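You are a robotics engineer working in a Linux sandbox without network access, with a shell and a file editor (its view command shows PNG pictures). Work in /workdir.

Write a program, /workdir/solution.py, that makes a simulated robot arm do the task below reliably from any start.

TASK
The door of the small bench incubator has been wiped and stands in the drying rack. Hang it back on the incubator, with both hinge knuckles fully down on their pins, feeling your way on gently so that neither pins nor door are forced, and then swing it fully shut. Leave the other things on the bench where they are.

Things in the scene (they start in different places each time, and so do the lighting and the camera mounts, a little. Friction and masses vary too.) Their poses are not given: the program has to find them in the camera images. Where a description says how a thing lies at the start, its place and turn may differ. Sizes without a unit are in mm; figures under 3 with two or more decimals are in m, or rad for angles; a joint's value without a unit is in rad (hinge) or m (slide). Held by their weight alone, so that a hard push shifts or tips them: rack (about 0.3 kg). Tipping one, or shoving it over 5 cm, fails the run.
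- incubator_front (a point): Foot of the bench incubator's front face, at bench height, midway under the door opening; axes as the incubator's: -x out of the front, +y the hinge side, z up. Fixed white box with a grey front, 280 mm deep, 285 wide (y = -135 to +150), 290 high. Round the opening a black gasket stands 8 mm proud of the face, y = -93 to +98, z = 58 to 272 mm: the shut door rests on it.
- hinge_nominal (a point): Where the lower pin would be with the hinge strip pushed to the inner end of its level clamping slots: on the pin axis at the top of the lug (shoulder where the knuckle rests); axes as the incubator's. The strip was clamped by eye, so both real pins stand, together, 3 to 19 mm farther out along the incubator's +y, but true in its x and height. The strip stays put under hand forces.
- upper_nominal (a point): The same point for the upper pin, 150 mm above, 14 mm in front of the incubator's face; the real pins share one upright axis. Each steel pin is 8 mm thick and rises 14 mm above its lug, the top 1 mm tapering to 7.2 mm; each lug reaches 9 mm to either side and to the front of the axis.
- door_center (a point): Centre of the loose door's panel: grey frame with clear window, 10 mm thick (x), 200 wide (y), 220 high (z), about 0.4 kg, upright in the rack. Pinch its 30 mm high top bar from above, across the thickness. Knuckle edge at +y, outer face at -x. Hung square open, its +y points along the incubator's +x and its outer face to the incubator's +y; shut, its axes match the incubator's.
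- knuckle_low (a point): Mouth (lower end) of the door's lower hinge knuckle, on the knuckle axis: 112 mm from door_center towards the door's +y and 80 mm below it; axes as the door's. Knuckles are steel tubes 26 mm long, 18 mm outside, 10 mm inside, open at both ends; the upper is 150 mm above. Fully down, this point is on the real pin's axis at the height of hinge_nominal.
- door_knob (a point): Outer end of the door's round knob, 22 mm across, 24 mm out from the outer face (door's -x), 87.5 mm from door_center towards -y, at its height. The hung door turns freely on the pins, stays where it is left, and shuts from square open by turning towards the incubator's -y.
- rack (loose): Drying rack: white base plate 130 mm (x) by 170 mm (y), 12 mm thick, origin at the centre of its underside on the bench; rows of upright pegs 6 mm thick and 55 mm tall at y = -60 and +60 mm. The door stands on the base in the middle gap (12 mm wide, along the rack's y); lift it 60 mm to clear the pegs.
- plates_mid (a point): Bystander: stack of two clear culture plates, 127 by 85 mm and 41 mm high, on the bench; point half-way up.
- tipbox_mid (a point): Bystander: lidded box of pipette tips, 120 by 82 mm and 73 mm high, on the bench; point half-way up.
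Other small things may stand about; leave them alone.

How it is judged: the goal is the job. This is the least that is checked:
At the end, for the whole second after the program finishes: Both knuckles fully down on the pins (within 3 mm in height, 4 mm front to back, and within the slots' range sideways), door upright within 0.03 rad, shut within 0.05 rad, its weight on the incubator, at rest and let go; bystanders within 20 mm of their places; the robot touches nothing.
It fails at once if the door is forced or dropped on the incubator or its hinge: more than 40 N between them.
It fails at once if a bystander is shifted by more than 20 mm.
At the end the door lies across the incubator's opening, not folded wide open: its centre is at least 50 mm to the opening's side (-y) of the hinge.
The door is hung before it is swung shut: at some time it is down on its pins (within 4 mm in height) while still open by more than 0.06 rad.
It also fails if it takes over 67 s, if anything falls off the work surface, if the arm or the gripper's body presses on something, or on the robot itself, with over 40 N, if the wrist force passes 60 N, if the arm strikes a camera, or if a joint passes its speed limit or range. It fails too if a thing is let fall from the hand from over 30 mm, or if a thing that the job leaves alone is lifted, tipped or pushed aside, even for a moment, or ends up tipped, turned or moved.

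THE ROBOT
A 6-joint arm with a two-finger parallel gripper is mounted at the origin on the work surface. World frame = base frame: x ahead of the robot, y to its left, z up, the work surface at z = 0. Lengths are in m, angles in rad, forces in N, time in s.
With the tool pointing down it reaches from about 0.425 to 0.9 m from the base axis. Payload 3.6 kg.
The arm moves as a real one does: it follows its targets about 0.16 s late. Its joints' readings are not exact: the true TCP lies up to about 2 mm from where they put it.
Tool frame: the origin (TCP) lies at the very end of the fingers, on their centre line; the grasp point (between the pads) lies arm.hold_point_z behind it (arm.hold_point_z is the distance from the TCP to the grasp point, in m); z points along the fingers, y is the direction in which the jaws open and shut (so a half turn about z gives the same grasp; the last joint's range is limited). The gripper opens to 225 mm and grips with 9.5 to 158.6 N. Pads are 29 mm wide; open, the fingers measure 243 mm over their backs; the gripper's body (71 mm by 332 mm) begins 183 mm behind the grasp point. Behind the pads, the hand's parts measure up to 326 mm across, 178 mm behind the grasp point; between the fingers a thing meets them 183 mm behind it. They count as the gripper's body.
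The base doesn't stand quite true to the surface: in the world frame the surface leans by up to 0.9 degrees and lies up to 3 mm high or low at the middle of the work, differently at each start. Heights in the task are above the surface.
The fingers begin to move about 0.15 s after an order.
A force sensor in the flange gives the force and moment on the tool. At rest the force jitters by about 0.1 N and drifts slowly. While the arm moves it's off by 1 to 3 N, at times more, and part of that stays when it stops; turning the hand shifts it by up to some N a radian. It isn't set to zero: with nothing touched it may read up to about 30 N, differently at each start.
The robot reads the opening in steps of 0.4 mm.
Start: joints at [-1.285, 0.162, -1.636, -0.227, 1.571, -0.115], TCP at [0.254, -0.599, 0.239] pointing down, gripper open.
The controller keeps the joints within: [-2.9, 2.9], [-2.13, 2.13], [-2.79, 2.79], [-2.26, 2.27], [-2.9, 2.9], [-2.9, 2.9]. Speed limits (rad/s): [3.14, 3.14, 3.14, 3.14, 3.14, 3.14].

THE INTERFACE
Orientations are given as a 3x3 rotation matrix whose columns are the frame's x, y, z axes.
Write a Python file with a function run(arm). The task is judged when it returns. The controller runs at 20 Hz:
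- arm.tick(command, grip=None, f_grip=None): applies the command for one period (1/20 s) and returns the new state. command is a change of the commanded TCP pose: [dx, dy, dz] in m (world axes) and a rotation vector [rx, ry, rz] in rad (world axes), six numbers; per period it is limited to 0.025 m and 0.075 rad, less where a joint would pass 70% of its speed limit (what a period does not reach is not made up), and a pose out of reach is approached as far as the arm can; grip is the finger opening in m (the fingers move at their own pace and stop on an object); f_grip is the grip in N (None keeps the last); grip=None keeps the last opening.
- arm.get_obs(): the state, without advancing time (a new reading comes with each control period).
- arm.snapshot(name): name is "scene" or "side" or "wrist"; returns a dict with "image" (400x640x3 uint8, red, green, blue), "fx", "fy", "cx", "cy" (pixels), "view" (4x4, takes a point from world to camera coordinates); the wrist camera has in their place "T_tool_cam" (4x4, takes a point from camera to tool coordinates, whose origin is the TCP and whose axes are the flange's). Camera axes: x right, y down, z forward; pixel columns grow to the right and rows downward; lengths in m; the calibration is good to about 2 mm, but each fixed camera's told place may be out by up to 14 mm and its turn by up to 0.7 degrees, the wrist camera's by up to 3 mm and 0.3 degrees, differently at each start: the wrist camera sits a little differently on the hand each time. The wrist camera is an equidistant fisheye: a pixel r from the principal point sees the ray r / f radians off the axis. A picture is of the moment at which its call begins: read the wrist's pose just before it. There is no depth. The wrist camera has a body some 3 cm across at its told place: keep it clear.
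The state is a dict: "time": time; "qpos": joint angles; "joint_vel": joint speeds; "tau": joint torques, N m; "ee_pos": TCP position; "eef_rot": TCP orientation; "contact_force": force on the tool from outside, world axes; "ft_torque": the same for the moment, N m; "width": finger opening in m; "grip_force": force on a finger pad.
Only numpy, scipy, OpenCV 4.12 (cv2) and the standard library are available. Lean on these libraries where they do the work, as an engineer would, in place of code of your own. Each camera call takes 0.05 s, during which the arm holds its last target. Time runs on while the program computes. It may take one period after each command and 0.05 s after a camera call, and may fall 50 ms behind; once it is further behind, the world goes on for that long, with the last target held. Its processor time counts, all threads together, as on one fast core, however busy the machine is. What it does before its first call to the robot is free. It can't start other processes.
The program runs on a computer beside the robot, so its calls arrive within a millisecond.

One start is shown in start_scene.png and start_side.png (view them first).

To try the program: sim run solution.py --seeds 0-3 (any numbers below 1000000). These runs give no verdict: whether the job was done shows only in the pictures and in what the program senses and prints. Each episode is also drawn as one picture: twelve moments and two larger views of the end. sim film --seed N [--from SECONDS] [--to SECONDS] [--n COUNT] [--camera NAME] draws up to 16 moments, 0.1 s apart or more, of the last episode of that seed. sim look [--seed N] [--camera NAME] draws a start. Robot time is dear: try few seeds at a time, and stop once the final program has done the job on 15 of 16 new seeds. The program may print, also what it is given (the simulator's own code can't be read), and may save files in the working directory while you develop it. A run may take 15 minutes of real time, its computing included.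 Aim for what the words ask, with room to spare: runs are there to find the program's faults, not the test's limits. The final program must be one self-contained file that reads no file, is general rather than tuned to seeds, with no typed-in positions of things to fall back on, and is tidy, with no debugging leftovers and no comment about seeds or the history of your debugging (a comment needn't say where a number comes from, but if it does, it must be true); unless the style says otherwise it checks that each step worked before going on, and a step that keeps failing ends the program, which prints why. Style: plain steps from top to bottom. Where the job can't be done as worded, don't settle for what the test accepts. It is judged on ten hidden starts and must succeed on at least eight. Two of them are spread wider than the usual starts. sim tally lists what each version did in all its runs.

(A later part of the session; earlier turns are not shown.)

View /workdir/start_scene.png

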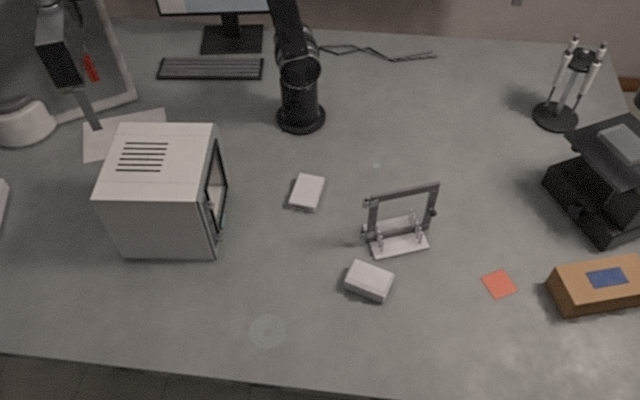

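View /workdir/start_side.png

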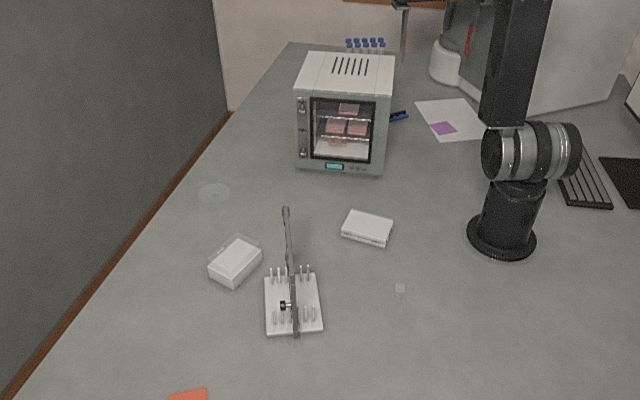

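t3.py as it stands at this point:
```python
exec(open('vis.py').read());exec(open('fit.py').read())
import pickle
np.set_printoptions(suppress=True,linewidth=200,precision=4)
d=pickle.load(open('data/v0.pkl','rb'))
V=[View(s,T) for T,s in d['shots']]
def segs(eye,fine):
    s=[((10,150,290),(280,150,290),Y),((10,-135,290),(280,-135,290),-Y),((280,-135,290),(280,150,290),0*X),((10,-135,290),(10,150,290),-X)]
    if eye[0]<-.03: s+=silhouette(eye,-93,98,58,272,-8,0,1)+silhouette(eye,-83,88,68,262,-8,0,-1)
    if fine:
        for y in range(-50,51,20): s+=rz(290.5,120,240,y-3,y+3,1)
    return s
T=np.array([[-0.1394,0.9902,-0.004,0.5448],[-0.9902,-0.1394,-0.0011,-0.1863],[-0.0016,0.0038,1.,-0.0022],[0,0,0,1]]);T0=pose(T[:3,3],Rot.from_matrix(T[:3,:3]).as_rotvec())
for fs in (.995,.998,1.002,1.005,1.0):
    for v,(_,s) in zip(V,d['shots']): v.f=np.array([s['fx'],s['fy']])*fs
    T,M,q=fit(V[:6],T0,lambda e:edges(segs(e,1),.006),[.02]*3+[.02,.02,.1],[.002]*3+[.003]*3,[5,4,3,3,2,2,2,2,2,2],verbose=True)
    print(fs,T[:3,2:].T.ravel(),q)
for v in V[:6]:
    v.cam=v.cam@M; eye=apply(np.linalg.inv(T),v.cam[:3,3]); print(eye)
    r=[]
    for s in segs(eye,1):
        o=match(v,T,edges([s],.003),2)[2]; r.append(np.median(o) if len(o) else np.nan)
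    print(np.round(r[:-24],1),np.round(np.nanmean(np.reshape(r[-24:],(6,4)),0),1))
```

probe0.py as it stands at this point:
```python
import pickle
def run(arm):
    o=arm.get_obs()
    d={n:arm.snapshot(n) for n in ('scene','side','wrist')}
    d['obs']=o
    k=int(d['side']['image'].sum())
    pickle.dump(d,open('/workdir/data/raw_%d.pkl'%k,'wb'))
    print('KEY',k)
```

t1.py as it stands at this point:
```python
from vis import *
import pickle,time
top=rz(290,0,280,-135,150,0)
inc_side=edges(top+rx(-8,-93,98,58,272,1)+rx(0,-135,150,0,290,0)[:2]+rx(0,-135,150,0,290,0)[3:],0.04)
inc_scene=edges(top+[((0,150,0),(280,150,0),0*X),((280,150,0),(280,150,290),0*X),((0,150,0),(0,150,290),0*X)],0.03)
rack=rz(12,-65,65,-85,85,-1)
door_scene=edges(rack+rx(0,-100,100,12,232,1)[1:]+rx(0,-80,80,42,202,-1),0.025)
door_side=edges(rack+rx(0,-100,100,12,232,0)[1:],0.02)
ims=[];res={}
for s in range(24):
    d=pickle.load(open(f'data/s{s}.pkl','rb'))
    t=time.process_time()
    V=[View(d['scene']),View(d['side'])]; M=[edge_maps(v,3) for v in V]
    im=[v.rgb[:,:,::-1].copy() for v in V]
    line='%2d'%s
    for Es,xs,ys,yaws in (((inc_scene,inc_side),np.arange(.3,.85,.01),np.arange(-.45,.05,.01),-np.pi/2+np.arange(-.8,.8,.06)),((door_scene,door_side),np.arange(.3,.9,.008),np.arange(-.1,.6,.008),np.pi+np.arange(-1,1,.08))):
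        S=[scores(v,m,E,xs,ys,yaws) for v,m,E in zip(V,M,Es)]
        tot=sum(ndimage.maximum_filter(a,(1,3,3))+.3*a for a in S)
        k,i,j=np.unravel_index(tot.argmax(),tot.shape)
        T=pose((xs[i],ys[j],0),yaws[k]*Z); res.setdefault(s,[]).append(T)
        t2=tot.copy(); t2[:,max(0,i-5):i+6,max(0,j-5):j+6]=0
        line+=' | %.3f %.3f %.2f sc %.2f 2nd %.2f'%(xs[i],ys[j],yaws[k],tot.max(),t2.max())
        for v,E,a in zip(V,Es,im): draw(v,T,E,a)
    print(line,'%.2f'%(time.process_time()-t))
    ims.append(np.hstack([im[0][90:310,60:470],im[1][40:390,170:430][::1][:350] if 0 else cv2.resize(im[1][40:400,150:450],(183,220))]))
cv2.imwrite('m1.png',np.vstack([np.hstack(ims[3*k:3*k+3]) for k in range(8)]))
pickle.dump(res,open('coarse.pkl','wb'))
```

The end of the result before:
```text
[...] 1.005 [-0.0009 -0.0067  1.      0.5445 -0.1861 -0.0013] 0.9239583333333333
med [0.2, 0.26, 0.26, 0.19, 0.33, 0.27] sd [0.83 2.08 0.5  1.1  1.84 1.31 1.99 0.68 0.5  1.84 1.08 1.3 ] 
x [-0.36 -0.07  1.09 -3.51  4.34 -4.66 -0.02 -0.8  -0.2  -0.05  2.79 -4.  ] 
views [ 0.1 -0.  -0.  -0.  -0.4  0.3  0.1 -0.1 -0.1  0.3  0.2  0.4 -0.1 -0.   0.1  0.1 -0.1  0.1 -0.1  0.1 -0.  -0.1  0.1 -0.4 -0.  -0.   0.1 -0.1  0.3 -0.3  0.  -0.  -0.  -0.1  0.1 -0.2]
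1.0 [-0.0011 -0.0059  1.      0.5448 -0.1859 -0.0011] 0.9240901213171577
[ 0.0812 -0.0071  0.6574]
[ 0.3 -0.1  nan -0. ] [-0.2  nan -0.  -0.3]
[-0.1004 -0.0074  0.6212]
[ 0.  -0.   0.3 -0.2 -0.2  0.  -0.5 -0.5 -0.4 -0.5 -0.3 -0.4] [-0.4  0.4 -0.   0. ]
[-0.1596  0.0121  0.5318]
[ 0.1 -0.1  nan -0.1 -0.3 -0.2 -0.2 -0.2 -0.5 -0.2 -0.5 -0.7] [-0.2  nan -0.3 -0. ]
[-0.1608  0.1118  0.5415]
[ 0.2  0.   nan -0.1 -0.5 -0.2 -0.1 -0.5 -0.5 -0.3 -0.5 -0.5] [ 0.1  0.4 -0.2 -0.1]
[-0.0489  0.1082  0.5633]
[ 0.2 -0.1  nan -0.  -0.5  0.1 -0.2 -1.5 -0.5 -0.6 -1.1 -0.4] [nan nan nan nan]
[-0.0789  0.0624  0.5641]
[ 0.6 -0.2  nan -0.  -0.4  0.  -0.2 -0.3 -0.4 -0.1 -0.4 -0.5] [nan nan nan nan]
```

```bash
cd /workdir; python3 - <<'E'
s=open('t3.py').read()
s=s.replace("for fs in (.995,.998,1.002,1.005,1.0):","for fs in (1.5,3,2.2):").replace("v.f=np.array([s['fx'],s['fy']])*fs","v.grey=(128*(v.rgb.astype(np.float32).mean(2)/128)**fs/fs).astype(np.float32)")
open('t4.py','w').write(s)
E
python3 t4.py 2>/dev/null
```

```text
med [0.19, 0.2, 0.19, 0.18, 0.26, 0.21] sd [0.83 2.08 0.5  1.09 1.83 1.3  1.99 0.68 0.5  1.84 1.07 1.29] 
x [-0.52  0.1   1.16 -3.23  4.75 -4.54 -0.02 -0.74 -0.31 -0.1   2.49 -4.01] 
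views [ 0.1 -0.  -0.  -0.  -0.4  0.2  0.1 -0.  -0.1  0.3  0.2  0.4 -0.1 -0.   0.1  0.1 -0.1  0.1 -0.2  0.1 -0.  -0.   0.  -0.5 -0.  -0.   0.1 -0.2  0.3 -0.2  0.   0.  -0.  -0.2  0.  -0.2]
1.5 [-0.0015 -0.0062  1.      0.545  -0.1858 -0.001 ] 0.9487001733102253
med [0.21, 0.18, 0.17, 0.2, 0.22, 0.15] sd [0.83 2.08 0.5  1.09 1.83 1.31 1.99 0.68 0.5  1.84 1.08 1.3 ] 
x [-0.78  0.26  1.33 -2.76  5.96 -4.42 -0.01 -0.85 -0.64 -0.46  2.2  -3.8 ] 
views [ 0.1 -0.1 -0.   0.  -0.4  0.1  0.1  0.1 -0.1  0.7  0.3  0.4 -0.1 -0.1  0.1  0.2 -0.2  0.2 -0.2  0.  -0.1  0.1 -0.1 -0.6  0.  -0.   0.  -0.7  0.4 -0.   0.   0.   0.  -0.3  0.1 -0.2]
3 [-0.0021 -0.0074  1.      0.5452 -0.1856 -0.0009] 0.9442134442134442
med [0.2, 0.18, 0.17, 0.18, 0.23, 0.17] sd [0.82 2.08 0.5  1.09 1.83 1.3  1.99 0.68 0.5  1.84 1.07 1.29] 
x [-0.71  0.29  1.26 -2.84  5.39 -4.35 -0.01 -0.77 -0.49 -0.35  2.19 -3.99] 
views [ 0.1 -0.  -0.   0.  -0.4  0.1  0.1  0.1 -0.1  0.6  0.3  0.4 -0.1 -0.1  0.2  0.2 -0.1  0.2 -0.1  0.  -0.1  0.  -0.  -0.6  0.  -0.   0.  -0.5  0.3 -0.1  0.   0.   0.  -0.3  0.1 -0.2]
2.2 [-0.0019 -0.0068  1.      0.5452 -0.1856 -0.0009] 0.9487179487179487
[ 0.0809 -0.0071  0.6576]
[ 0.3 -0.1  nan -0.1] [-0.   nan  0.1 -0.2]
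[-0.1008 -0.0073  0.6212]
[ 0.   0.   0.3 -0.2  0.   0.2 -0.1 -0.2 -0.4 -0.3 -0.2 -0.1] [-0.2  0.6  0.2  0.4]
[-0.16    0.0122  0.5317]
[ 0.2 -0.1  nan -0.2 -0.1  0.1  0.   0.1 -0.2  0.  -0.1 -0.3] [ 0.   nan -0.1  0.2]
[-0.1611  0.1119  0.5414]
[ 0.4 -0.   nan -0.1 -0.  -0.1 -0.1 -0.2 -0.1 -0.  -0.1 -0.2] [ 0.3  0.6 -0.   0.2]
[-0.0491  0.1082  0.5633]
[ 0.4 -0.1  nan  0.  -0.4  0.2 -0.  -1.  -0.2 -0.4 -0.7 -0.1] [nan nan nan nan]
[-0.0791  0.0624  0.5641]
[ 0.7 -0.2  nan  0.  -0.3  0.  -0.  -0.2 -0.2  0.2 -0.3 -0. ] [nan nan nan nan]
```

```bash
cd /workdir; cat >> t4.py <<'E'
for v in V: v.grey=v.rgb.astype(np.float32).mean(2)
rows=[]
for z in (249,235,85):
    rows.append(np.hstack([show(rectify(V[i],T,(-35,100,z),Y,X,400,400,.125),100,-35,.125,5,1.3) for i in (2,3,4,5)]))
rows.append(np.hstack([show(rectify(V[i],T,(-3,100,z),Y,Z,400,400,.125),100,z,.125,5,1.6) for i in (2,3) for z in (230,135)]))
cv2.imwrite('m1.png',np.vstack(rows))
D=d['door']
def dm(eye):
    return edges(rz(12,-65,65,-85,85,-1)+rz(232,-5,5,-100,100,0),.005)
W=V[6:]
for v in W: v.cam=v.cam@M; v.grey=v.grey**2/256
D,_,q=fit(W,D,dm,[.02]*3+[.02,.02,.1],[1e-5]*6,[12,8,8,6,4,3,2,2,2],verbose=True);print(D,q)
for v in W: v.grey=v.rgb.astype(np.float32).mean(2)
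cv2.imwrite('m2.png',np.vstack([np.hstack([draw(v,D,dm(0),k=4)[250:1150,1000:1700] for v in W[:2]])[:,:1400],np.hstack([show(rectify(W[i],D,(x,-140,-10),Y,Z,700,700,.4),-140,-10,.4,20,1.3) for i,x in((1,-5),(2,5))]),np.hstack([show(rectify(W[i],D,(-20,90,218),X,Y,350,350,.125),-20,90,.125,5,1.3) for i in range(4)])]))
E
python3 t4.py 2>/dev/null | tail -8
```

View /workdir/m1.png

View /workdir/m2.png

```text
[ 0.7 -0.2  nan  0.  -0.3  0.  -0.  -0.2 -0.2  0.2 -0.3 -0. ] [nan nan nan nan]
med [0.21, 0.38, 0.24, 0.21] sd [0.24 0.24 0.35 1.03 0.47 0.73 0.01 0.01 0.01 0.01 0.01 0.01] 
x [ -6.46  15.06   0.58  27.78   7.7  -13.31   0.     0.     0.    -0.     0.     0.  ] 
views [ 0.4  0.  -0.1 -0.2  0.1  0.1 -0.4  0.1  0.2 -0.2 -0.6  0.3  0.3 -0.1  0.1  0.2  0.4 -0.4 -0.2 -0.  -0.1  0.1  0.1  0.1]
[[-0.8327  0.5533 -0.0219  0.5218]
 [-0.5537 -0.8325  0.0187  0.4272]
 [-0.0079  0.0277  0.9996  0.0006]
 [ 0.      0.      0.      1.    ]] 0.8
```

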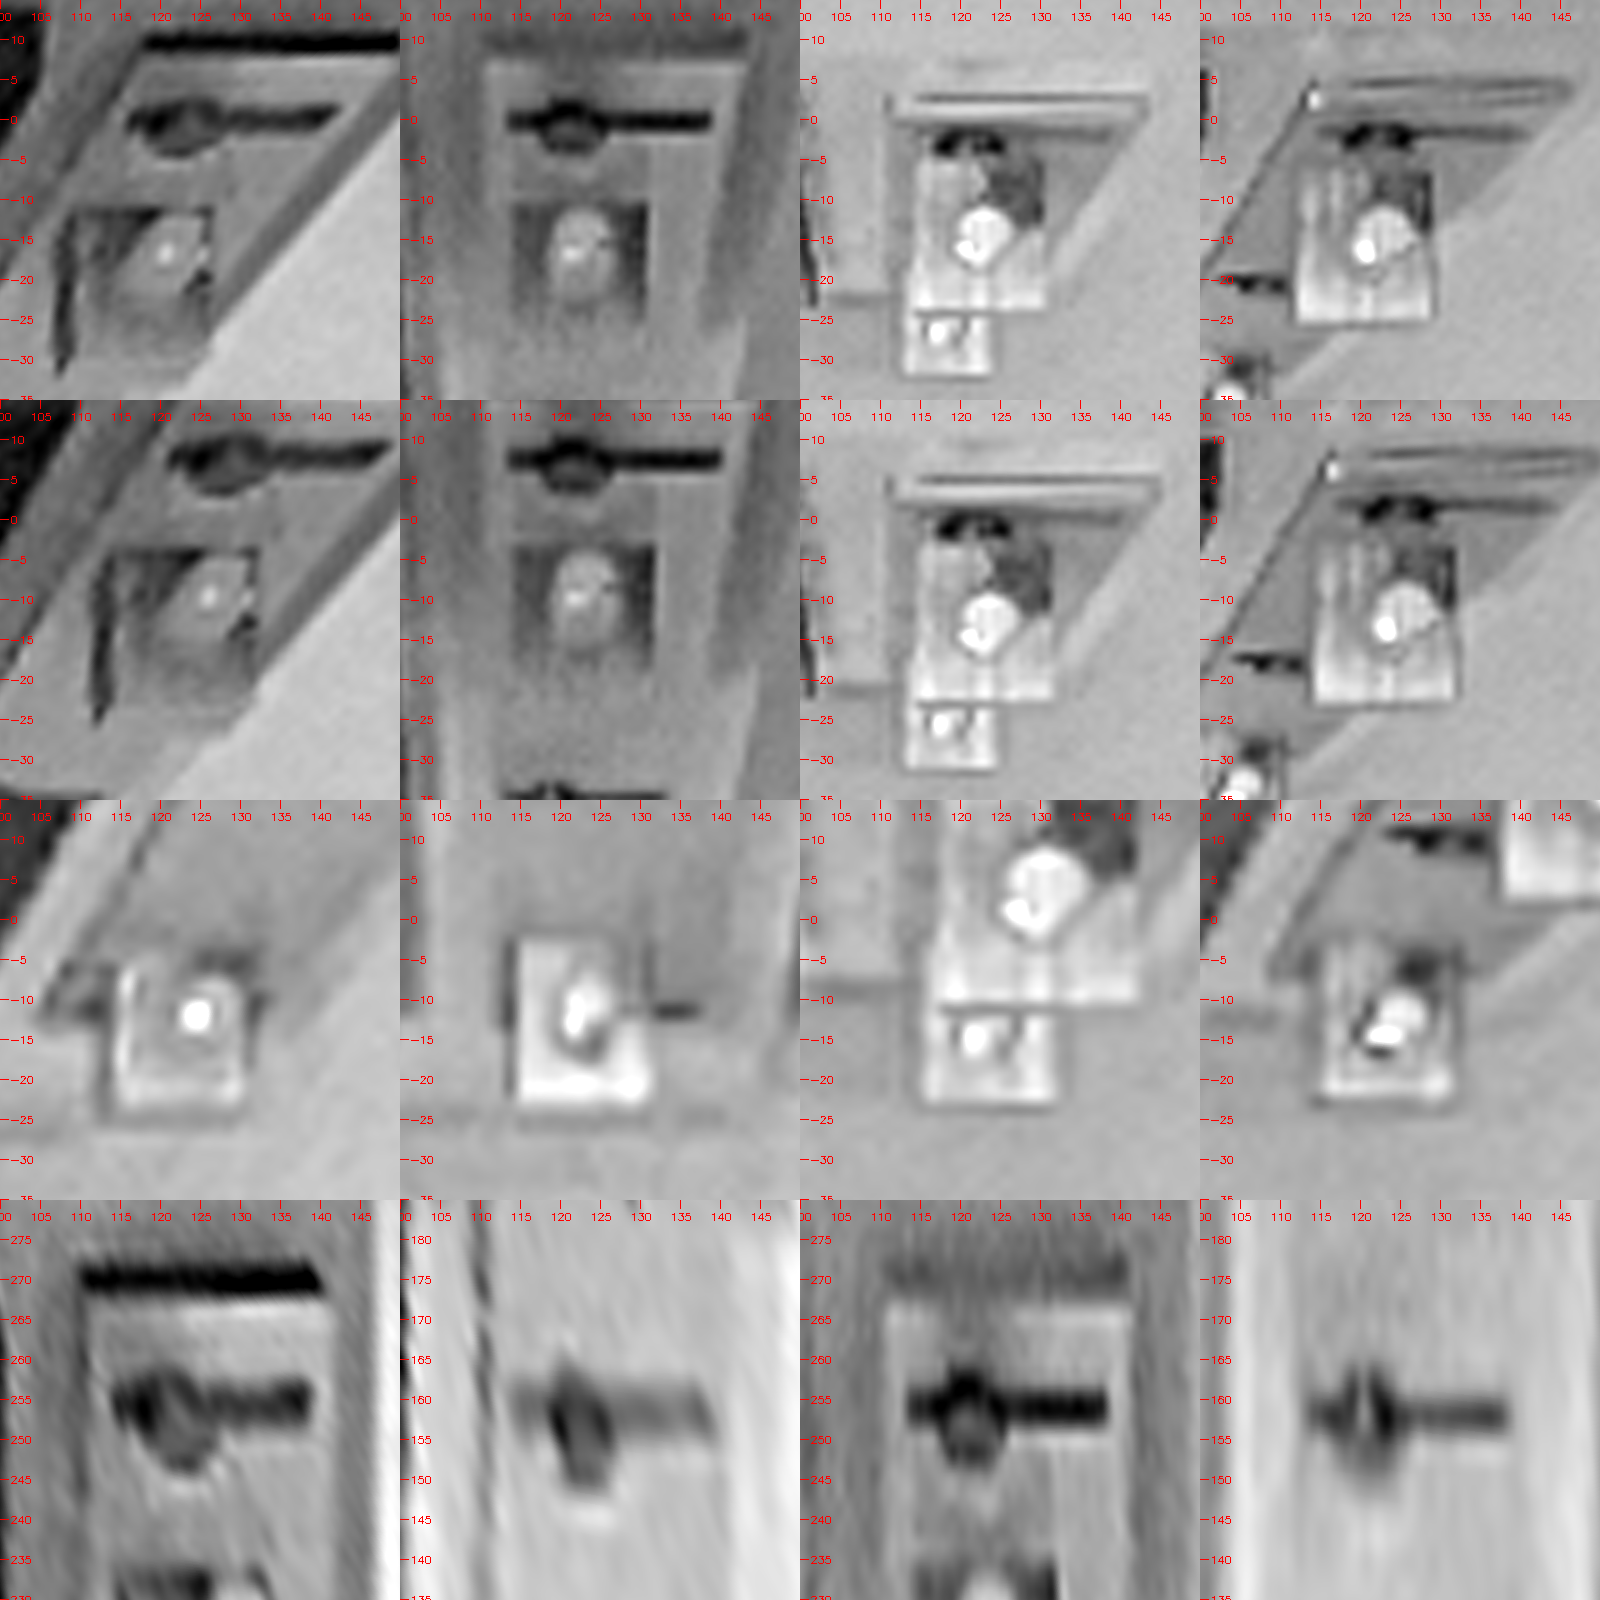

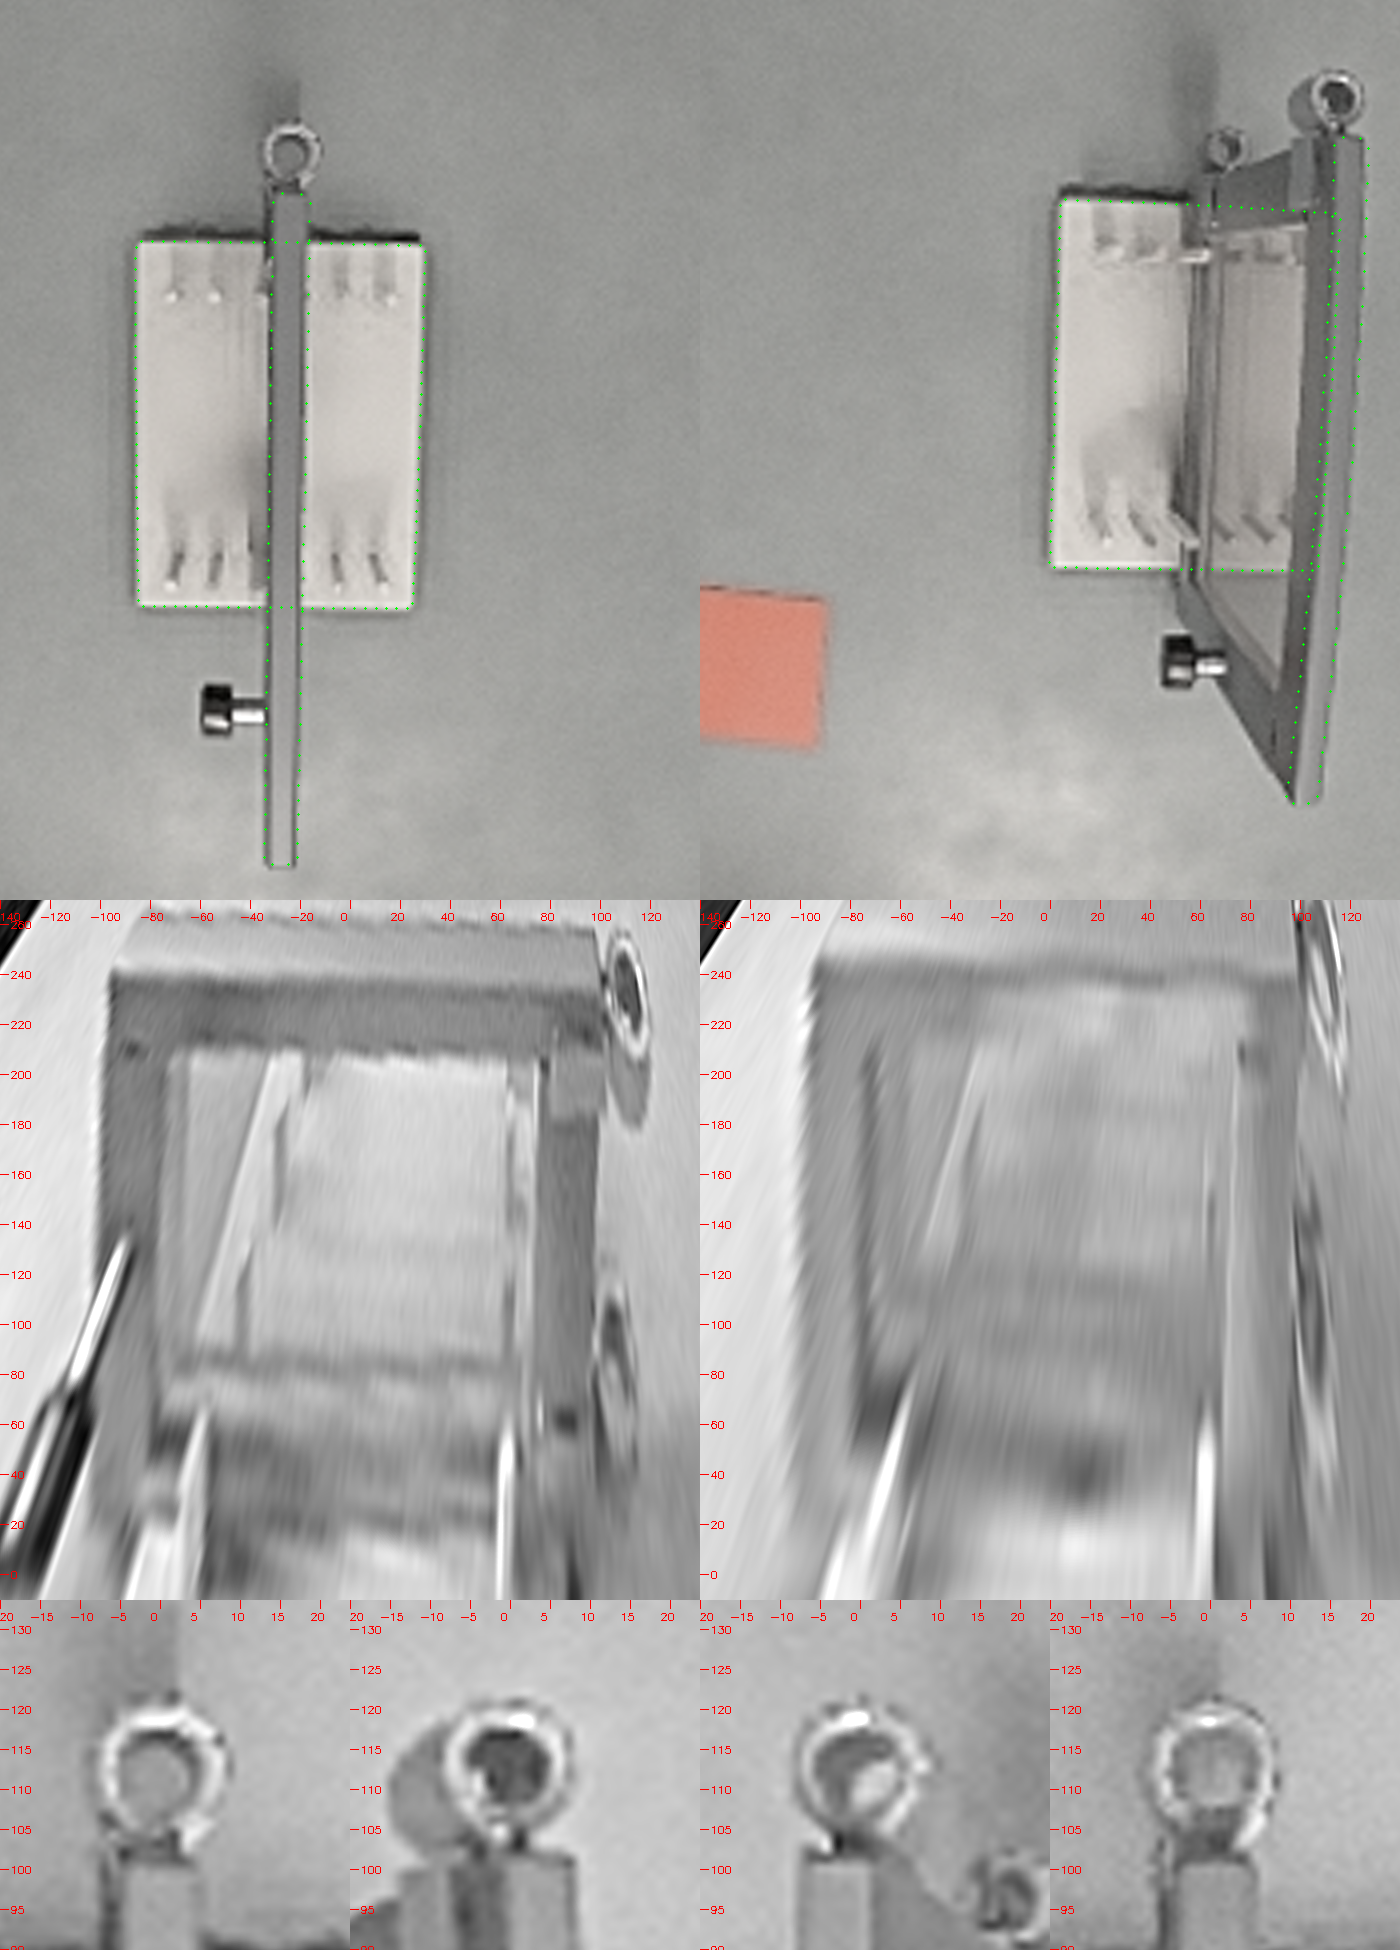

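```bash
cd /workdir; python3 -c "
import pickle,numpy as np
np.set_printoptions(suppress=True,linewidth=200,precision=2)
L=pickle.load(open('data/v0.pkl','rb'))['log']
for o in L:
  if 10.3<o['time']<11.5 or o['time']>17.2: print('%.2f'%o['time'],o['ee_pos']*1e3,o['contact_force'],o['ft_torque'])
"
```

```text
10.36 [661.88 -67.73 269.68] [ 5.64  1.92 -6.79] [ 0.09 -0.15  0.04]
10.41 [661.88 -67.69 269.99] [ 5.62  2.41 -7.65] [ 0.1  -0.2   0.04]
10.46 [661.89 -67.66 271.13] [ 6.35  2.58 -9.16] [ 0.11 -0.21  0.05]
10.51 [661.45 -67.53 273.29] [ 7.95  1.9  -4.15] [ 0.05 -0.48  0.05]
10.56 [658.62 -66.05 273.93] [ 7.39  0.51 -4.64] [-0.12 -0.37  0.03]
10.61 [653.92 -62.77 273.16] [ 7.17  0.29 -5.96] [-0.07 -0.3   0.08]
10.66 [648.49 -58.42 272.09] [ 6.79  0.64 -7.07] [ 0.01 -0.16  0.03]
10.71 [643.43 -53.6  271.61] [ 5.74  1.53 -6.18] [ 0.08 -0.15  0.04]
10.76 [638.52 -48.62 271.47] [ 4.43  1.47 -5.84] [ 0.07 -0.1   0.04]
10.81 [633.85 -43.62 271.41] [ 4.62  2.4  -6.23] [ 0.21 -0.07  0.04]
10.86 [629.65 -39.34 271.33] [ 4.1   3.31 -6.53] [ 0.26 -0.01  0.05]
10.91 [626.34 -36.01 271.23] [ 5.07  3.48 -6.87] [0.27 0.02 0.04]
10.96 [624.14 -33.8  271.12] [ 4.99  3.61 -7.22] [ 0.27 -0.    0.05]
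11.01 [622.89 -32.52 270.96] [ 5.14  3.02 -7.03] [ 0.2  -0.06  0.04]
11.06 [622.22 -31.84 270.78] [ 5.59  2.45 -6.79] [ 0.15 -0.1   0.05]
11.11 [621.88 -31.5  270.63] [ 5.16  2.26 -7.12] [ 0.13 -0.12  0.04]
11.16 [621.73 -31.34 270.5 ] [ 5.05  2.32 -7.01] [ 0.12 -0.12  0.03]
11.21 [621.66 -31.27 270.42] [ 5.38  2.29 -7.15] [ 0.11 -0.13  0.04]
11.26 [621.64 -31.23 270.38] [ 5.27  1.88 -7.01] [ 0.09 -0.13  0.05]
11.36 [621.64 -31.21 270.36] [ 5.19  2.11 -7.07] [ 0.09 -0.14  0.04]
11.41 [621.63 -31.13 270.37] [ 5.55  1.5  -7.11] [ 0.05 -0.15  0.04]
11.46 [621.55 -30.77 270.38] [ 5.96  1.26 -7.14] [ 0.01 -0.15  0.04]
17.21 [439.28 412.72 279.42] [ 1.35  4.49 -6.57] [0.14 0.01 0.04]
17.31 [439.21 412.67 279.56] [ 0.88  4.25 -6.49] [0.13 0.02 0.03]
17.36 [439.29 412.73 279.57] [ 0.88  3.94 -6.81] [0.12 0.02 0.04]
17.41 [439.69 413.02 279.76] [ 0.96  3.75 -7.44] [0.08 0.07 0.04]
17.46 [440.84 413.87 280.29] [-1.4   2.79 -4.96] [-0.01  0.28  0.03]
17.51 [443.09 415.51 279.47] [-0.56  2.6  -4.41] [-0.02  0.18  0.02]
17.56 [446.02 417.3  276.36] [-1.7   4.53 -5.63] [0.12 0.28 0.03]
17.61 [450.01 418.82 271.53] [-0.8   5.13 -5.51] [0.11 0.22 0.05]
17.66 [454.96 420.34 265.68] [-1.13  4.76 -5.3 ] [0.09 0.17 0.03]
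17.71 [460.65 421.95 259.26] [-0.54  4.39 -6.04] [0.12 0.06 0.05]
17.76 [466.66 423.7  252.66] [ 0.06  4.33 -6.26] [0.13 0.04 0.03]
17.81 [472.65 425.49 245.86] [ 0.84  4.13 -5.96] [0.14 0.   0.04]
17.86 [478.38 427.16 238.86] [ 1.37  4.98 -6.83] [ 0.15 -0.03  0.04]
17.91 [483.71 428.65 231.87] [ 1.44  4.9  -6.74] [ 0.16 -0.07  0.04]
17.96 [488.48 429.92 225.11] [ 0.74  5.35 -5.88] [ 0.19 -0.07  0.03]
18.01 [492.65 430.9  218.84] [ 1.52  5.03 -7.37] [ 0.2  -0.12  0.02]
18.06 [496.34 431.87 213.82] [ 1.25  4.58 -8.97] [ 0.16 -0.08  0.04]
18.11 [499.73 433.12 210.86] [ 1.53  4.64 -8.54] [ 0.19 -0.13  0.03]
18.16 [502.46 434.13 209.52] [ 1.57  4.51 -8.18] [ 0.19 -0.13  0.04]
18.21 [504.34 434.87 209.2 ] [ 0.37  4.16 -7.66] [ 0.16 -0.05  0.05]
18.26 [505.56 435.39 209.34] [ 0.57  3.91 -6.78] [ 0.13 -0.02  0.04]
18.31 [506.34 435.73 209.62] [ 0.82  3.58 -6.46] [ 0.12 -0.01  0.03]
18.36 [506.82 435.95 209.88] [ 0.63  3.65 -6.39] [0.11 0.01 0.03]
18.41 [507.12 436.08 210.06] [ 0.64  3.56 -6.45] [0.11 0.02 0.03]
18.46 [507.31 436.15 210.17] [ 0.56  3.57 -6.46] [0.11 0.01 0.03]
```

```bash
cd /workdir; cat > p1_vision.py <<'E'
"""Hang the incubator's door on its hinge pins and swing it shut.

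The fixed cameras place the incubator and the rack roughly. The wrist camera
then fits edge models to them, and to the door once it is in the hand. The door
is lowered onto the pins by feel, let go, and pushed shut with the fingers.

Poses are 4x4 matrices. Lengths are in m, but the edge models are written in mm.
"""
import cv2
import numpy as np
from scipy.ndimage import maximum_filter
from scipy.spatial.transform import Rotation

cv2.setNumThreads(1)
X, Y, Z = np.eye(3)
ANY = np.zeros(3)           # an edge of which either side may be the darker

PIN_X = -0.014              # pin axis, in the incubator's frame
LUG_Z = 0.085               # top of the lower lug
PIN_LENGTH = 0.014
KNUCKLE = np.array([0, 0.112, -0.080])      # lower mouth, in the door's frame
DOOR_TOP = 0.110
DOOR_IN_RACK = 0.122        # height of the door's centre above the bench
PINCH_DEPTH = 0.026         # fingertips below the door's top edge


class Failed(Exception):
    """A step did not work; the text says why."""


def require(condition, why):
    if not condition:
        raise Failed(why)


# ---------------------------------------------------------------- geometry

def pose(position=(0, 0, 0), turn=(0, 0, 0)):
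    T = np.eye(4)
    T[:3, :3] = Rotation.from_rotvec(turn).as_matrix()
    T[:3, 3] = position
    return T


def inv(T):
    return np.linalg.inv(T)


def apply(T, points):
    return np.asarray(points) @ T[:3, :3].T + T[:3, 3]


def gap(start, end):
    """Shift and rotation vector, in world axes, from one pose to another."""
    turn = Rotation.from_matrix(end[:3, :3] @ start[:3, :3].T).as_rotvec()
    return np.r_[end[:3, 3] - start[:3, 3], turn]


def span(half, step):
    return np.arange(-half, half + step / 2, step)


DOWN = pose(turn=np.pi * X)
# The hand on the door: jaws across the top bar, camera on the knuckles' side.
PINCH = pose((DOOR_TOP - PINCH_DEPTH) * Z, np.pi / 2 * Z) @ DOWN


# ------------------------------------------------------------- edge models
# A segment is (start, end, direction towards its darker side).

def outline(corners, inside):
    """Closed polygon; inside is +1 if dark, -1 if bright, 0 if either."""
    corners = np.array(corners, float)
    segments = []
    for a, b in zip(corners, np.roll(corners, -1, axis=0)):
        inward = corners.mean(axis=0) - (a + b) / 2
        segments.append((a, b, inside * inward / np.linalg.norm(inward)))
    return segments


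def upright(x, y0, y1, z0, z1, inside):
    return outline([(x, y0, z0), (x, y1, z0), (x, y1, z1), (x, y0, z1)], inside)


def level(z, x0, x1, y0, y1, inside):
    return outline([(x0, y0, z), (x1, y0, z), (x1, y1, z), (x0, y1, z)], inside)


def circle(centre, radius, inside):
    angles = np.arange(12) * np.pi / 6
    radius = radius / np.cos(np.pi / 12)
    return outline([centre + radius * (np.cos(a) * X + np.sin(a) * Y) for a in angles], inside)


def edge_points(segments, step):
    """Rows of (point in m, tangent, dark direction), about every step mm."""
    rows = []
    for a, b, dark in segments:
        a, b = np.array(a, float), np.array(b, float)
        length = np.linalg.norm(b - a)
        count = max(1, round(length / step))
        t = (np.arange(count)[:, None] + 0.5) / count
        rows.append(np.c_[(a + t * (b - a)) / 1000,
                          np.tile(np.r_[(b - a) / length, dark], (count, 1))])
    return np.vstack(rows)


BOX_TOP = level(290, 0, 280, -135, 150, 0)
BOX_FLANK = outline([(0, 150, 0), (280, 150, 0), (280, 150, 290), (0, 150, 290)], 0)
BOX_FRONT = upright(0, -135, 150, 0, 290, 0)
GASKET = upright(-8, -93, 98, 58, 272, 1)
WHITE_TOP = level(290, 10, 280, -135, 150, -1)
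VENTS = [s for y in range(-50, 51, 20) for s in level(290.5, 120, 240, y - 3, y + 3, 1)]
RACK_PLATE = level(12, -65, 65, -85, 85, -1)
RACKED_FRAME = upright(0, -100, 100, 12, 232, 1)[1:] + upright(0, -80, 80, 42, 202, -1)
RACKED_OUTLINE = upright(0, -100, 100, 12, 232, 0)[1:]


def incubator_edges(eye):
    """The top with its vents, and the gasket's silhouette as seen from eye."""
    segments = WHITE_TOP + VENTS
    if eye[0] < -0.03:
        for a, b, dark in upright(0, -93, 98, 58, 272, 1) + upright(0, -83, 88, 68, 262, -1):
            wall_in_view = (1000 * eye - a) @ dark < 0
            proud = 0 if wall_in_view else -8
            segments = segments + [(a + proud * X, b + proud * X, dark)]
    return edge_points(segments, 7)


def rack_edges(eye):
    return edge_points(RACK_PLATE, 6)


def door_edges(eye):
    """The top bar, the upper knuckle's rim and the knob's head, from above."""
    bar = level(110, -5, 5, -100, 100, 0)
    rim = np.array([0, 112, 96])
    knob = level(0, -29, -17, -98.5, -76.5, 1)
    return np.vstack([edge_points(bar[1::2], 6), edge_points(bar[0::2], 2),
                      edge_points(circle(rim, 9, 0) + circle(rim, 5, 1), 2),
                      edge_points(knob[0::2], 4)])


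def strip_edges():
    """Edges that tell the hinge strip's sideways place; y = 0 is on the pins."""
    segments = []
    for z in (85, 235):
        segments += [((-22, y, z), (-5, y, z), ANY) for y in (-9, 9)]
    for z in (158, 254):
        segments += [((-3, -9.5, z - 1), (-3, -9.5, z + 1), Y),
                     ((-3, 15.5, z - 1), (-3, 15.5, z + 1), -Y)]
    segments += [((-3, y, 170), (-3, y, 265), ANY) for y in (-12, 18)]
    return [edge_points([s], 2) for s in segments]


# ------------------------------------------------------------------ vision

class View:
    """One picture with its camera; tool is the hand's pose for a wrist picture."""

    def __init__(self, shot, tool=None, mount=np.eye(4)):
        self.fisheye = tool is not None
        self.tool = tool
        self.camera = tool @ shot["T_tool_cam"] @ mount if self.fisheye else inv(shot["view"])
        self.focal = np.float32([shot["fx"], shot["fy"]])
        self.centre = np.float32([shot["cx"], shot["cy"]])
        self.grey = shot["image"].astype(np.float32).mean(axis=2)
        self.light = (self.grey + 10) ** 2      # about linear, so blur does not shift edges

    def project(self, x, y, z):
        if self.fisheye:
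            r = np.hypot(x, y) + 1e-12
            scale = np.arctan2(r, z) / r
        else:
            scale = 1 / z
        return (x * scale * self.focal[0] + self.centre[0],
                y * scale * self.focal[1] + self.centre[1])

    def pixels(self, points):
        return np.stack(self.project(*apply(inv(self.camera), points).T), axis=-1)

    def eye(self, T):
        return apply(inv(T), self.camera[:3, 3])

    def edges(self, T, model):
        """Pixels of the model's points, and their normals towards the bright side."""
        at = self.pixels(apply(T, model[:, :3]))
        along = self.pixels(apply(T, model[:, :3] + 1e-4 * model[:, 3:6])) - at
        dark = self.pixels(apply(T, model[:, :3] + 1e-4 * model[:, 6:])) - at
        normal = along[:, ::-1] * [1, -1] / np.linalg.norm(along, axis=1)[:, None]
        normal[(normal * dark).sum(axis=1) > 0] *= -1
        return at, normal

    def sample(self, pixels):
        pixels = pixels.astype(np.float32)
        return cv2.remap(self.light, pixels[..., 0], pixels[..., 1], cv2.INTER_CUBIC,
                         borderMode=cv2.BORDER_REPLICATE)


def edge_maps(view, slack):
    """Edge strength near each pixel: 16 signed directions, then the same unsigned."""
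    image = cv2.GaussianBlur(np.log(view.grey + 10), (0, 0), 1.0)
    gx = cv2.Sobel(image, -1, 1, 0, scale=1 / 8)
    gy = cv2.Sobel(image, -1, 0, 1, scale=1 / 8)
    maps = []
    for angle in np.arange(16) * np.pi / 8:
        c, s = np.float32([np.cos(angle), np.sin(angle)])
        strength = np.maximum(gx * c + gy * s - 1.5 * abs(gy * c - gx * s), 0)
        strength = cv2.dilate(strength / (strength + 0.02), np.ones((slack, slack)))
        maps.append(cv2.GaussianBlur(strength, (0, 0), 1.0))
    signed = np.array(maps)
    unsigned = np.maximum(signed, np.roll(signed, 8, axis=0))
    maps = np.concatenate([signed - signed.mean(axis=0), unsigned - unsigned.mean(axis=0)])
    maps[:, [0, -1]] = maps[:, :, [0, -1]] = 0
    return maps


def search(views, models, around, xs, ys, yaws, slack=3):
    """Best pose on a level grid in the frame around, and its score per view.

    The views may disagree by one grid cell, for their calibration is not exact.
    """
    grid = np.stack(np.meshgrid(xs, ys, [0.0], indexing="ij"), axis=-1).reshape(-1, 3)
    total = 0
    for view, model in zip(views, models):
        maps = edge_maps(view, slack)
        _, height, width = maps.shape
        to_camera = inv(view.camera) @ around
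        origins = apply(to_camera, grid).astype(np.float32)
        scores = []
        for yaw in yaws:
            T = pose(grid.mean(axis=0), yaw * Z)
            _, normal = view.edges(around @ T, model)
            layer = np.round(np.arctan2(normal[:, 1], normal[:, 0]) * 8 / np.pi).astype(int) % 16
            layer += 16 * ~model[:, 6:].any(axis=1)
            points = (model[:, :3] @ (to_camera @ T)[:3, :3].T).astype(np.float32)
            u, v = view.project(*(origins[:, k, None] + points[:, k] for k in range(3)))
            u = np.clip(u + 0.5, 0, width - 1).astype(np.int32)
            v = np.clip(v + 0.5, 0, height - 1).astype(np.int32)
            scores.append(maps.ravel()[(layer * height + v) * width + u].mean(axis=1))
        scores = np.reshape(scores, (len(yaws), len(xs), len(ys)))
        total = total + maximum_filter(scores, (1, 3, 3)) + 0.3 * scores
    k, i, j = np.unravel_index(total.argmax(), total.shape)
    return around @ pose((xs[i], ys[j], 0), yaws[k] * Z), total.max() / len(views)


def match_edges(view, T, model, reach):
    """Look for each model point's edge within reach pixels along its normal.

    Returns the world points found, their normals, offsets and contrasts, and
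    the number of points that were not hidden by the hand.
    """
    at, normal = view.edges(T, model)
    u, v = at.T
    between_fingers = view.jaws_wide & (v < 280) & (u > 225) & (u < 430)
    visible = (u > 8) & (u < 632) & (v > 8) & ((v < 200) | between_fingers)
    steps = span(reach + 0.5, 0.25)
    line = at[:, None] + steps[:, None] * normal[:, None]
    along = normal[:, None, ::-1] * [1, -1]
    profile = sum(view.sample(line + k * along) for k in (-0.7, 0, 0.7))
    slope = (profile[:, 4:] - profile[:, :-4]) / profile.mean(axis=1, keepdims=True)
    slope = np.where(model[:, 6:].any(axis=1)[:, None], slope, abs(slope))
    before, middle, after = slope[:, :-2], slope[:, 1:-1], slope[:, 2:]
    steps = steps[3:-3]
    peaks = middle * ((middle >= before) & (middle > after)) * np.exp(-0.5 * (steps / reach) ** 2)
    best = peaks.argmax(axis=1)
    a, b, c = (s[np.arange(len(best)), best] for s in (before, middle, after))
    offset = steps[best] + 0.125 * (a - c) / np.minimum(a - 2 * b + c, -1e-9)
    found = visible & (peaks.max(axis=1) > 0.06)
    return apply(T, model[found, :3]), normal[found], offset[found], b[found], visible.sum()


def fit(views, start, edges_for, freedom, reaches, mount_freedom=(1e-6,) * 6):
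    """Refine a pose on the edges in wrist pictures (robust Gauss-Newton).

    freedom gives the spread of the start pose (shift and turn, in its own axes),
    mount_freedom that of the camera on the hand. Returns the pose, the mount's
    correction, and the share of the model's visible points that lie on an edge.
    """
    def jacobian(frame, points, gradient):
        moment = np.cross(points - frame[:3, 3], gradient)
        return np.c_[gradient @ frame[:3, :3], moment @ frame[:3, :3]]

    arm_error = [3e-4] * 3 + [6e-4] * 3
    spread = np.r_[freedom, mount_freedom, np.tile(arm_error, len(views))]
    models = [edges_for(view.eye(start)) for view in views]
    cameras = [view.camera for view in views]
    state = np.zeros(len(spread))
    for reach in reaches:
        T = start @ pose(state[:3], state[3:6])
        hessian = np.diag(spread ** -2.0)
        pull = -hessian @ state
        on_edge = visible = 0
        for k, (view, model) in enumerate(zip(views, models)):
            columns = np.r_[0:12, 12 + 6 * k:18 + 6 * k]
            error = state[6:12] + state[columns[12:]]
            view.camera = cameras[k] @ pose(error[:3], error[3:])
            points, normal, offset, contrast, count = match_edges(view, T, model, reach)
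            at = view.pixels(points)
            gradient = np.stack([((view.pixels(points + 1e-4 * axis) - at) * normal).sum(axis=1)
                                 for axis in (X, Y, Z)], axis=1) / 1e-4
            by_camera = -jacobian(view.camera, points, gradient)
            J = np.c_[jacobian(T, points, gradient), by_camera, by_camera]
            weight = 4 * np.minimum(contrast / 0.3, 1) / (1 + (offset / (0.25 * reach)) ** 2)
            hessian[np.ix_(columns, columns)] += J.T @ (J * weight[:, None])
            pull[columns] += J.T @ (weight * offset)
            on_edge += (abs(offset) < 0.8).sum()
            visible += count
            view.camera = cameras[k]
        state += np.linalg.solve(hessian, pull)
    return (start @ pose(state[:3], state[3:6]), pose(state[6:9], state[9:12]),
            on_edge / max(visible, 1))


def strip_scores(view, incubator, ys):
    """How well the hinge strip's edges fit one picture for each pin place in ys."""
    scores = []
    for model in strip_edges():
        _, normal = view.edges(incubator @ pose(ys.mean() * Y), model)
        points = model[:, :3] + ys[:, None, None] * Y
        at = view.pixels(apply(incubator, points.reshape(-1, 3))).reshape(len(ys), -1, 2)
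        bright, dark = view.sample(at + 0.6 * normal), view.sample(at - 0.6 * normal)
        contrast = ((bright - dark) / (bright + dark)).mean(axis=1)
        contrast = np.maximum(contrast, 0) if model[0, 6:].any() else abs(contrast).clip(0)
        scores.append(contrast / (contrast + 0.2))
    return np.array(scores)
E
sed -i 's/def __init__(self, shot, tool=None, mount=np.eye(4)):/def __init__(self, shot, tool=None, mount=np.eye(4), jaws_wide=False):/; s/        self.tool = tool$/        self.jaws_wide = jaws_wide/; s/abs(contrast).clip(0)/abs(contrast)/' p1_vision.py
cat > p2_find.py <<'E'


def find_roughly(scene, side):
    """The incubator's and the rack's poses from the fixed cameras, to about 20 mm."""
    incubator, score = search(
        [scene, side],
        [edge_points(BOX_TOP + BOX_FLANK, 35), edge_points(BOX_TOP + BOX_FRONT + GASKET, 40)],
        np.eye(4), np.arange(0.3, 0.85, 0.01), np.arange(-0.5, 0.15, 0.01),
        span(0.9, 0.06) - np.pi / 2)
    require(score > 0.3, "the fixed cameras do not show the incubator")
    rack, score = search(
        [scene, side],
        [edge_points(RACK_PLATE + RACKED_FRAME, 25), edge_points(RACK_PLATE + RACKED_OUTLINE, 20)],
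        np.eye(4), np.arange(0.25, 0.9, 0.008), np.arange(-0.1, 0.65, 0.008),
        span(1.2, 0.08) + np.pi)
    require(score > 0.3, "the fixed cameras do not show the door in its rack")
    return incubator, rack


def measure_incubator(views, rough):
    """The incubator's pose, lean included, and the wrist camera's mount error."""
    start, _ = search(views, [incubator_edges(view.eye(rough))[::3] for view in views], rough,
                      span(0.036, 0.003), span(0.036, 0.003), span(0.1, 0.02), slack=5)
    incubator, mount, share = fit(views, start, incubator_edges, [0.005] * 3 + [0.01, 0.01, 0.02],
                                  [7, 6, 5, 4, 3, 3, 2, 2, 2, 2], [0.002] * 3 + [0.003] * 3)
    require(share > 0.6, "the incubator's edges do not fit the wrist pictures")
    return incubator, mount


def measure_door(views, rough, incubator):
    """The door's pose in the rack, which stands on the same bench as the incubator."""
    place = inv(incubator) @ rough
    rough = incubator @ pose(place[:3, 3] * [1, 1, 0], np.arctan2(place[1, 0], place[0, 0]) * Z)
    rack, _ = search(views, [rack_edges(None)] * len(views), rough,
                     span(0.036, 0.003), span(0.036, 0.003), span(0.15, 0.025))
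    rack, _, share = fit(views, rack, rack_edges, [0.005] * 3 + [0.001, 0.001, 0.03],
                         [4, 3, 3, 2, 2])
    require(share > 0.4, "the rack's edges do not fit the wrist pictures")
    door, _ = search(views, [door_edges(None)] * len(views), rack @ pose(DOOR_IN_RACK * Z),
                     span(0.009, 0.001), span(0.025, 0.001), span(0.02, 0.01), slack=1)
    door, _, share = fit(views, door, door_edges, [0.003, 0.003, 0.001, 0.0003, 0.01, 0.01],
                         [3, 2, 2, 1.5, 1.5])
    require(share > 0.4, "the door's edges do not fit the wrist pictures")
    return door


def measure_hold(view, tool):
    """The door's pose in the tool frame. The pads keep it parallel to the fingers."""
    door, _ = search([view], [door_edges(None)], tool @ inv(PINCH),
                     span(0.005, 0.0005), span(0.006, 0.0005), [0.0], slack=1)
    door, _, share = fit([view], door, door_edges, [0.002, 0.002, 0.0003, 1e-5, 1e-5, 0.003],
                         [2, 1.5, 1.5, 1.5])
    require(share > 0.4, "the door is not seen in the hand")
    return inv(tool) @ door
E
cat > p3_probe.py <<'E'
class Hand:
    def __init__(s,arm): s.arm=arm; s.state=arm.get_obs(); s.mount=np.eye(4)
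    @property
    def tool(s):
        T=np.eye(4);T[:3,:3]=s.state['eef_rot'];T[:3,3]=s.state['ee_pos'];return T
    def step(s,d=np.zeros(6),**k): s.state=s.arm.tick(d,**k)
    def wait(s,n,**k):
        for _ in range(n): s.step(**k)
    def move(s,T,v=.3,w=.9,settle=8):
        d=gap(s.tool,T)
        n=int(max(np.linalg.norm(d[:3])/v,np.linalg.norm(d[3:])/w)*1.5*20)+8
        t=np.linspace(0,1,n+1)
        for k in np.diff(t*t*(3-2*t)): s.step(d*k)
        s.wait(settle)
    def look(s):
        s.state=s.arm.get_obs()
        return View(s.arm.snapshot('wrist'),s.tool,s.mount,s.state['width']>.2)
def run(arm):
    h=Hand(arm)
    inc,rack=find_roughly(View(arm.snapshot('scene')),View(arm.snapshot('side')))
    h.move(pose(.12*Z)@h.tool,settle=0)
    V=[]
    for p,tilt,yaw in (((-.06,-.02,.34),.45,-.4),((-.07,.129,.28),.6,0),((-.16,.08,.29),0,.4)):
        h.move(inc@pose(p,yaw*Z)@pose(turn=-tilt*Y)@DOWN); V.append(h.look())
    inc,h.mount=measure_incubator(V,inc)
    for v in V: v.camera=v.camera@h.mount
    ys=np.arange(.105,.138,.0001); pin=ys[strip_scores(V[1],inc,ys).sum(0).argmax()]
    print('inc',inc[:3,3],inc[:3,2],'mount',gap(np.eye(4),h.mount)*1e3,'pin',pin)
    W=[]
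    for x in (-.06,.03):
        h.move(rack@pose((x,-.01,DOOR_IN_RACK+.075))@PINCH); W.append(h.look())
    door=measure_door(W,rack,inc)
    print('door',door[:3,3],door[:3,2])
    R=np.eye(4);R[:3,2]=inc[:3,2];R[:3,0]=np.cross(door[:3,1],R[:3,2]);R[:3,0]/=np.linalg.norm(R[:3,0]);R[:3,1]=np.cross(R[:3,2],R[:3,0]);R[:3,3]=door[:3,3]
    G=R@PINCH
    h.step(grip=.05,f_grip=20)
    h.move(pose(.045*Z)@G,settle=3);h.move(G,v=.1)
    print('grasp err',gap(h.tool,G)*1e3,h.state['time'])
    h.look()
    h.wait(20,grip=0.0);h.wait(8,f_grip=120)
    print('grasp err',gap(h.tool,G)*1e3,h.state['width'])
    h.move(pose(.075*Z)@G,v=.1,settle=3)
    def hang(dx,dz): return inc@pose((PIN_X+dx,pin,LUG_Z+dz),-np.pi/2*Z)@pose(-KNUCKLE)
    h.move(hang(-.05,.055)@PINCH,v=.25,settle=2)
    h.move(hang(-.05,.024)@PINCH,v=.1)
    v=h.look(); held=measure_hold(v,h.tool); print('held',gap(np.eye(4),PINCH@held)*1e3)
    inc2,_,q=fit([v],inc,incubator_edges,[.002]*3+[.0005]*3,[3,2,2,2]); print(gap(inc,inc2)*1e3,q,ys[strip_scores(v,inc2,ys).sum(0).argmax()])
    h.move(hang(-.025,.024)@inv(held),v=.1);h.look()
    print('TEST',h.state['time'])
    for d in (-Z*.0005,Z*.0005,X*.0002,-X*.0002,Y*.0002,-Y*.0002):
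        for _ in range(20 if d[2] else 10): h.step(np.r_[d,0,0,0])
        h.wait(14)
    raise Failed('end')
E
cat > wrap.py <<'E'

_run=run
def run(arm):
    import pickle,traceback
    np.set_printoptions(suppress=True,precision=4,linewidth=200)
    L=[];S=[]
    class A:
        hold_point_z=arm.hold_point_z
        def get_obs(s): return arm.get_obs()
        def tick(s,c,**k):
            o=arm.tick(c,**k);L.append((np.array(c),o));return o
        def snapshot(s,n):
            o=arm.get_obs();r=arm.snapshot(n);S.append((n,o,r));return r
    try: _run(A())
    except Exception: print(traceback.format_exc()[-600:])
    k=int(S[0][2]['image'].sum())
    pickle.dump(dict(log=L,shots=S),open('/workdir/data/raw_%d.pkl'%k,'wb'));print('KEY',k)
E
cat > t5.py <<'E'
exec(open('p1_vision.py').read());exec(open('p2_find.py').read())
import pickle,time
np.set_printoptions(suppress=True,precision=4,linewidth=200)
C=pickle.load(open('coarse.pkl','rb'))
for s in range(24):
    d=pickle.load(open(f'data/s{s}.pkl','rb'));t=time.process_time()
    r=find_roughly(View(d['scene']),View(d['side']));print(s,gap(r[0],C[s][0])[[0,1,5]],gap(r[1],C[s][1])[[0,1,5]],time.process_time()-t)
d=pickle.load(open('data/v0.pkl','rb'));V=[View(s,T,jaws_wide=True) for T,s in d['shots']]
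t=time.process_time();inc,M=measure_incubator([V[i] for i in(1,3,5)],d['inc']);print(inc,gap(np.eye(4),M),time.process_time()-t)
for v in V:v.camera=v.camera@M
ys=np.arange(.105,.138,.0001)
for v in V[2:6]:
    S=strip_scores(v,inc,ys);print(ys[S.sum(0).argmax()],ys[S.argmax(1)])
t=time.process_time();print(measure_door(V[7:9],d['door'],inc),time.process_time()-t)
print(measure_door([V[6],V[9]],d['door'],inc))
E
python3 t5.py
```

```text
0 [-0.01 -0.01  0.04] [0.002 0.    0.04 ] 0.74335636
1 [-0.01 -0.01  0.04] [0.002 0.    0.04 ] 0.6481751600000001
2 [ 0.    0.01 -0.02] [-0.006 -0.008  0.04 ] 0.6138419589999997
3 [ 0.   -0.    0.04] [-0.006  0.     0.04 ] 0.71431896
4 [ 0.   -0.   -0.02] [0.002 0.    0.04 ] 0.6605453099999998
5 [ 0.   -0.   -0.02] [ 0.002  0.008 -0.04 ] 0.6478330799999998
6 [ 0.   -0.   -0.02] [ 0.002  0.    -0.04 ] 0.6173945999999999
7 [ 0.   -0.   -0.02] [0.002 0.    0.04 ] 0.638086489
8 [-0.01 -0.    0.04] [-0.006  0.    -0.04 ] 0.6509948999999997
9 [ 0.   -0.01  0.04] [0.002 0.    0.04 ] 0.6475307400000005
10 [-0.01 -0.    0.04] [0.002 0.    0.04 ] 0.6689849600000013
11 [ 0.   -0.    0.04] [0.002 0.    0.04 ] 0.6438017899999995
12 [ 0.   -0.    0.04] [0.002 0.    0.04 ] 0.61115706
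13 [ 0.   -0.   -0.02] [0.002 0.    0.04 ] 0.5796958290000003
14 [ 0.   -0.   -0.02] [ 0.002  0.    -0.04 ] 0.6386057799999989
15 [ 0.   -0.   -0.02] [0.002 0.    0.04 ] 0.7127827299999989
16 [ 0.   -0.    0.04] [ 0.002  0.    -0.04 ] 0.6620653999999995
17 [-0.01 -0.    0.04] [-0.006  0.     0.04 ] 0.6549163600000014
18 [ 0.   -0.   -0.02] [ 0.002  0.    -0.04 ] 0.6210051189999994
19 [ 0.   -0.   -0.02] [ 0.002  0.    -0.04 ] 0.6546310700000006
20 [ 0.   -0.   -0.02] [-0.006  0.     0.04 ] 0.69535941
21 [ 0.   -0.    0.04] [0.002 0.    0.04 ] 0.6773065200000001
22 [ 0.   -0.   -0.02] [0.002 0.    0.04 ] 0.6515229500000004
23 [ 0.   -0.   -0.02] [-0.006  0.     0.04 ] 0.6681014300000001
[[-0.1445  0.9895 -0.0022  0.545 ]
 [-0.9895 -0.1445 -0.006  -0.186 ]
 [-0.0063  0.0013  1.     -0.001 ]
 [ 0.      0.      0.      1.    ]] [ 0.0001 -0.0006 -0.0005  0.0006  0.0022 -0.0033] 0.3100993690000031
0.12340000000000052 [0.1233 0.1053 0.1053 0.105  0.1285 0.1054 0.1267 0.1224 0.1105 0.1289]
0.12290000000000051 [0.1236 0.1056 0.1077 0.1226 0.1314 0.1085 0.1259 0.1098 0.1301 0.1107]
0.10620000000000003 [0.1243 0.1063 0.107  0.1054 0.1062 0.1209 0.1277 0.105  0.1363 0.1231]
0.12360000000000053 [0.1243 0.1063 0.1232 0.1052 0.1269 0.1104 0.1335 0.105  0.1121 0.1062]
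[[-0.833   0.5533 -0.004   0.5172]
 [-0.5533 -0.833  -0.0072  0.432 ]
 [-0.0073 -0.0038  1.      0.1231]
 [ 0.      0.      0.      1.    ]] 0.1862080999999982
[[-0.8331  0.5531 -0.0022  0.517 ]
 [-0.5531 -0.8331 -0.0062  0.432 ]
 [-0.0053 -0.0039  1.      0.1215]
 [ 0.      0.      0.      1.    ]]
```

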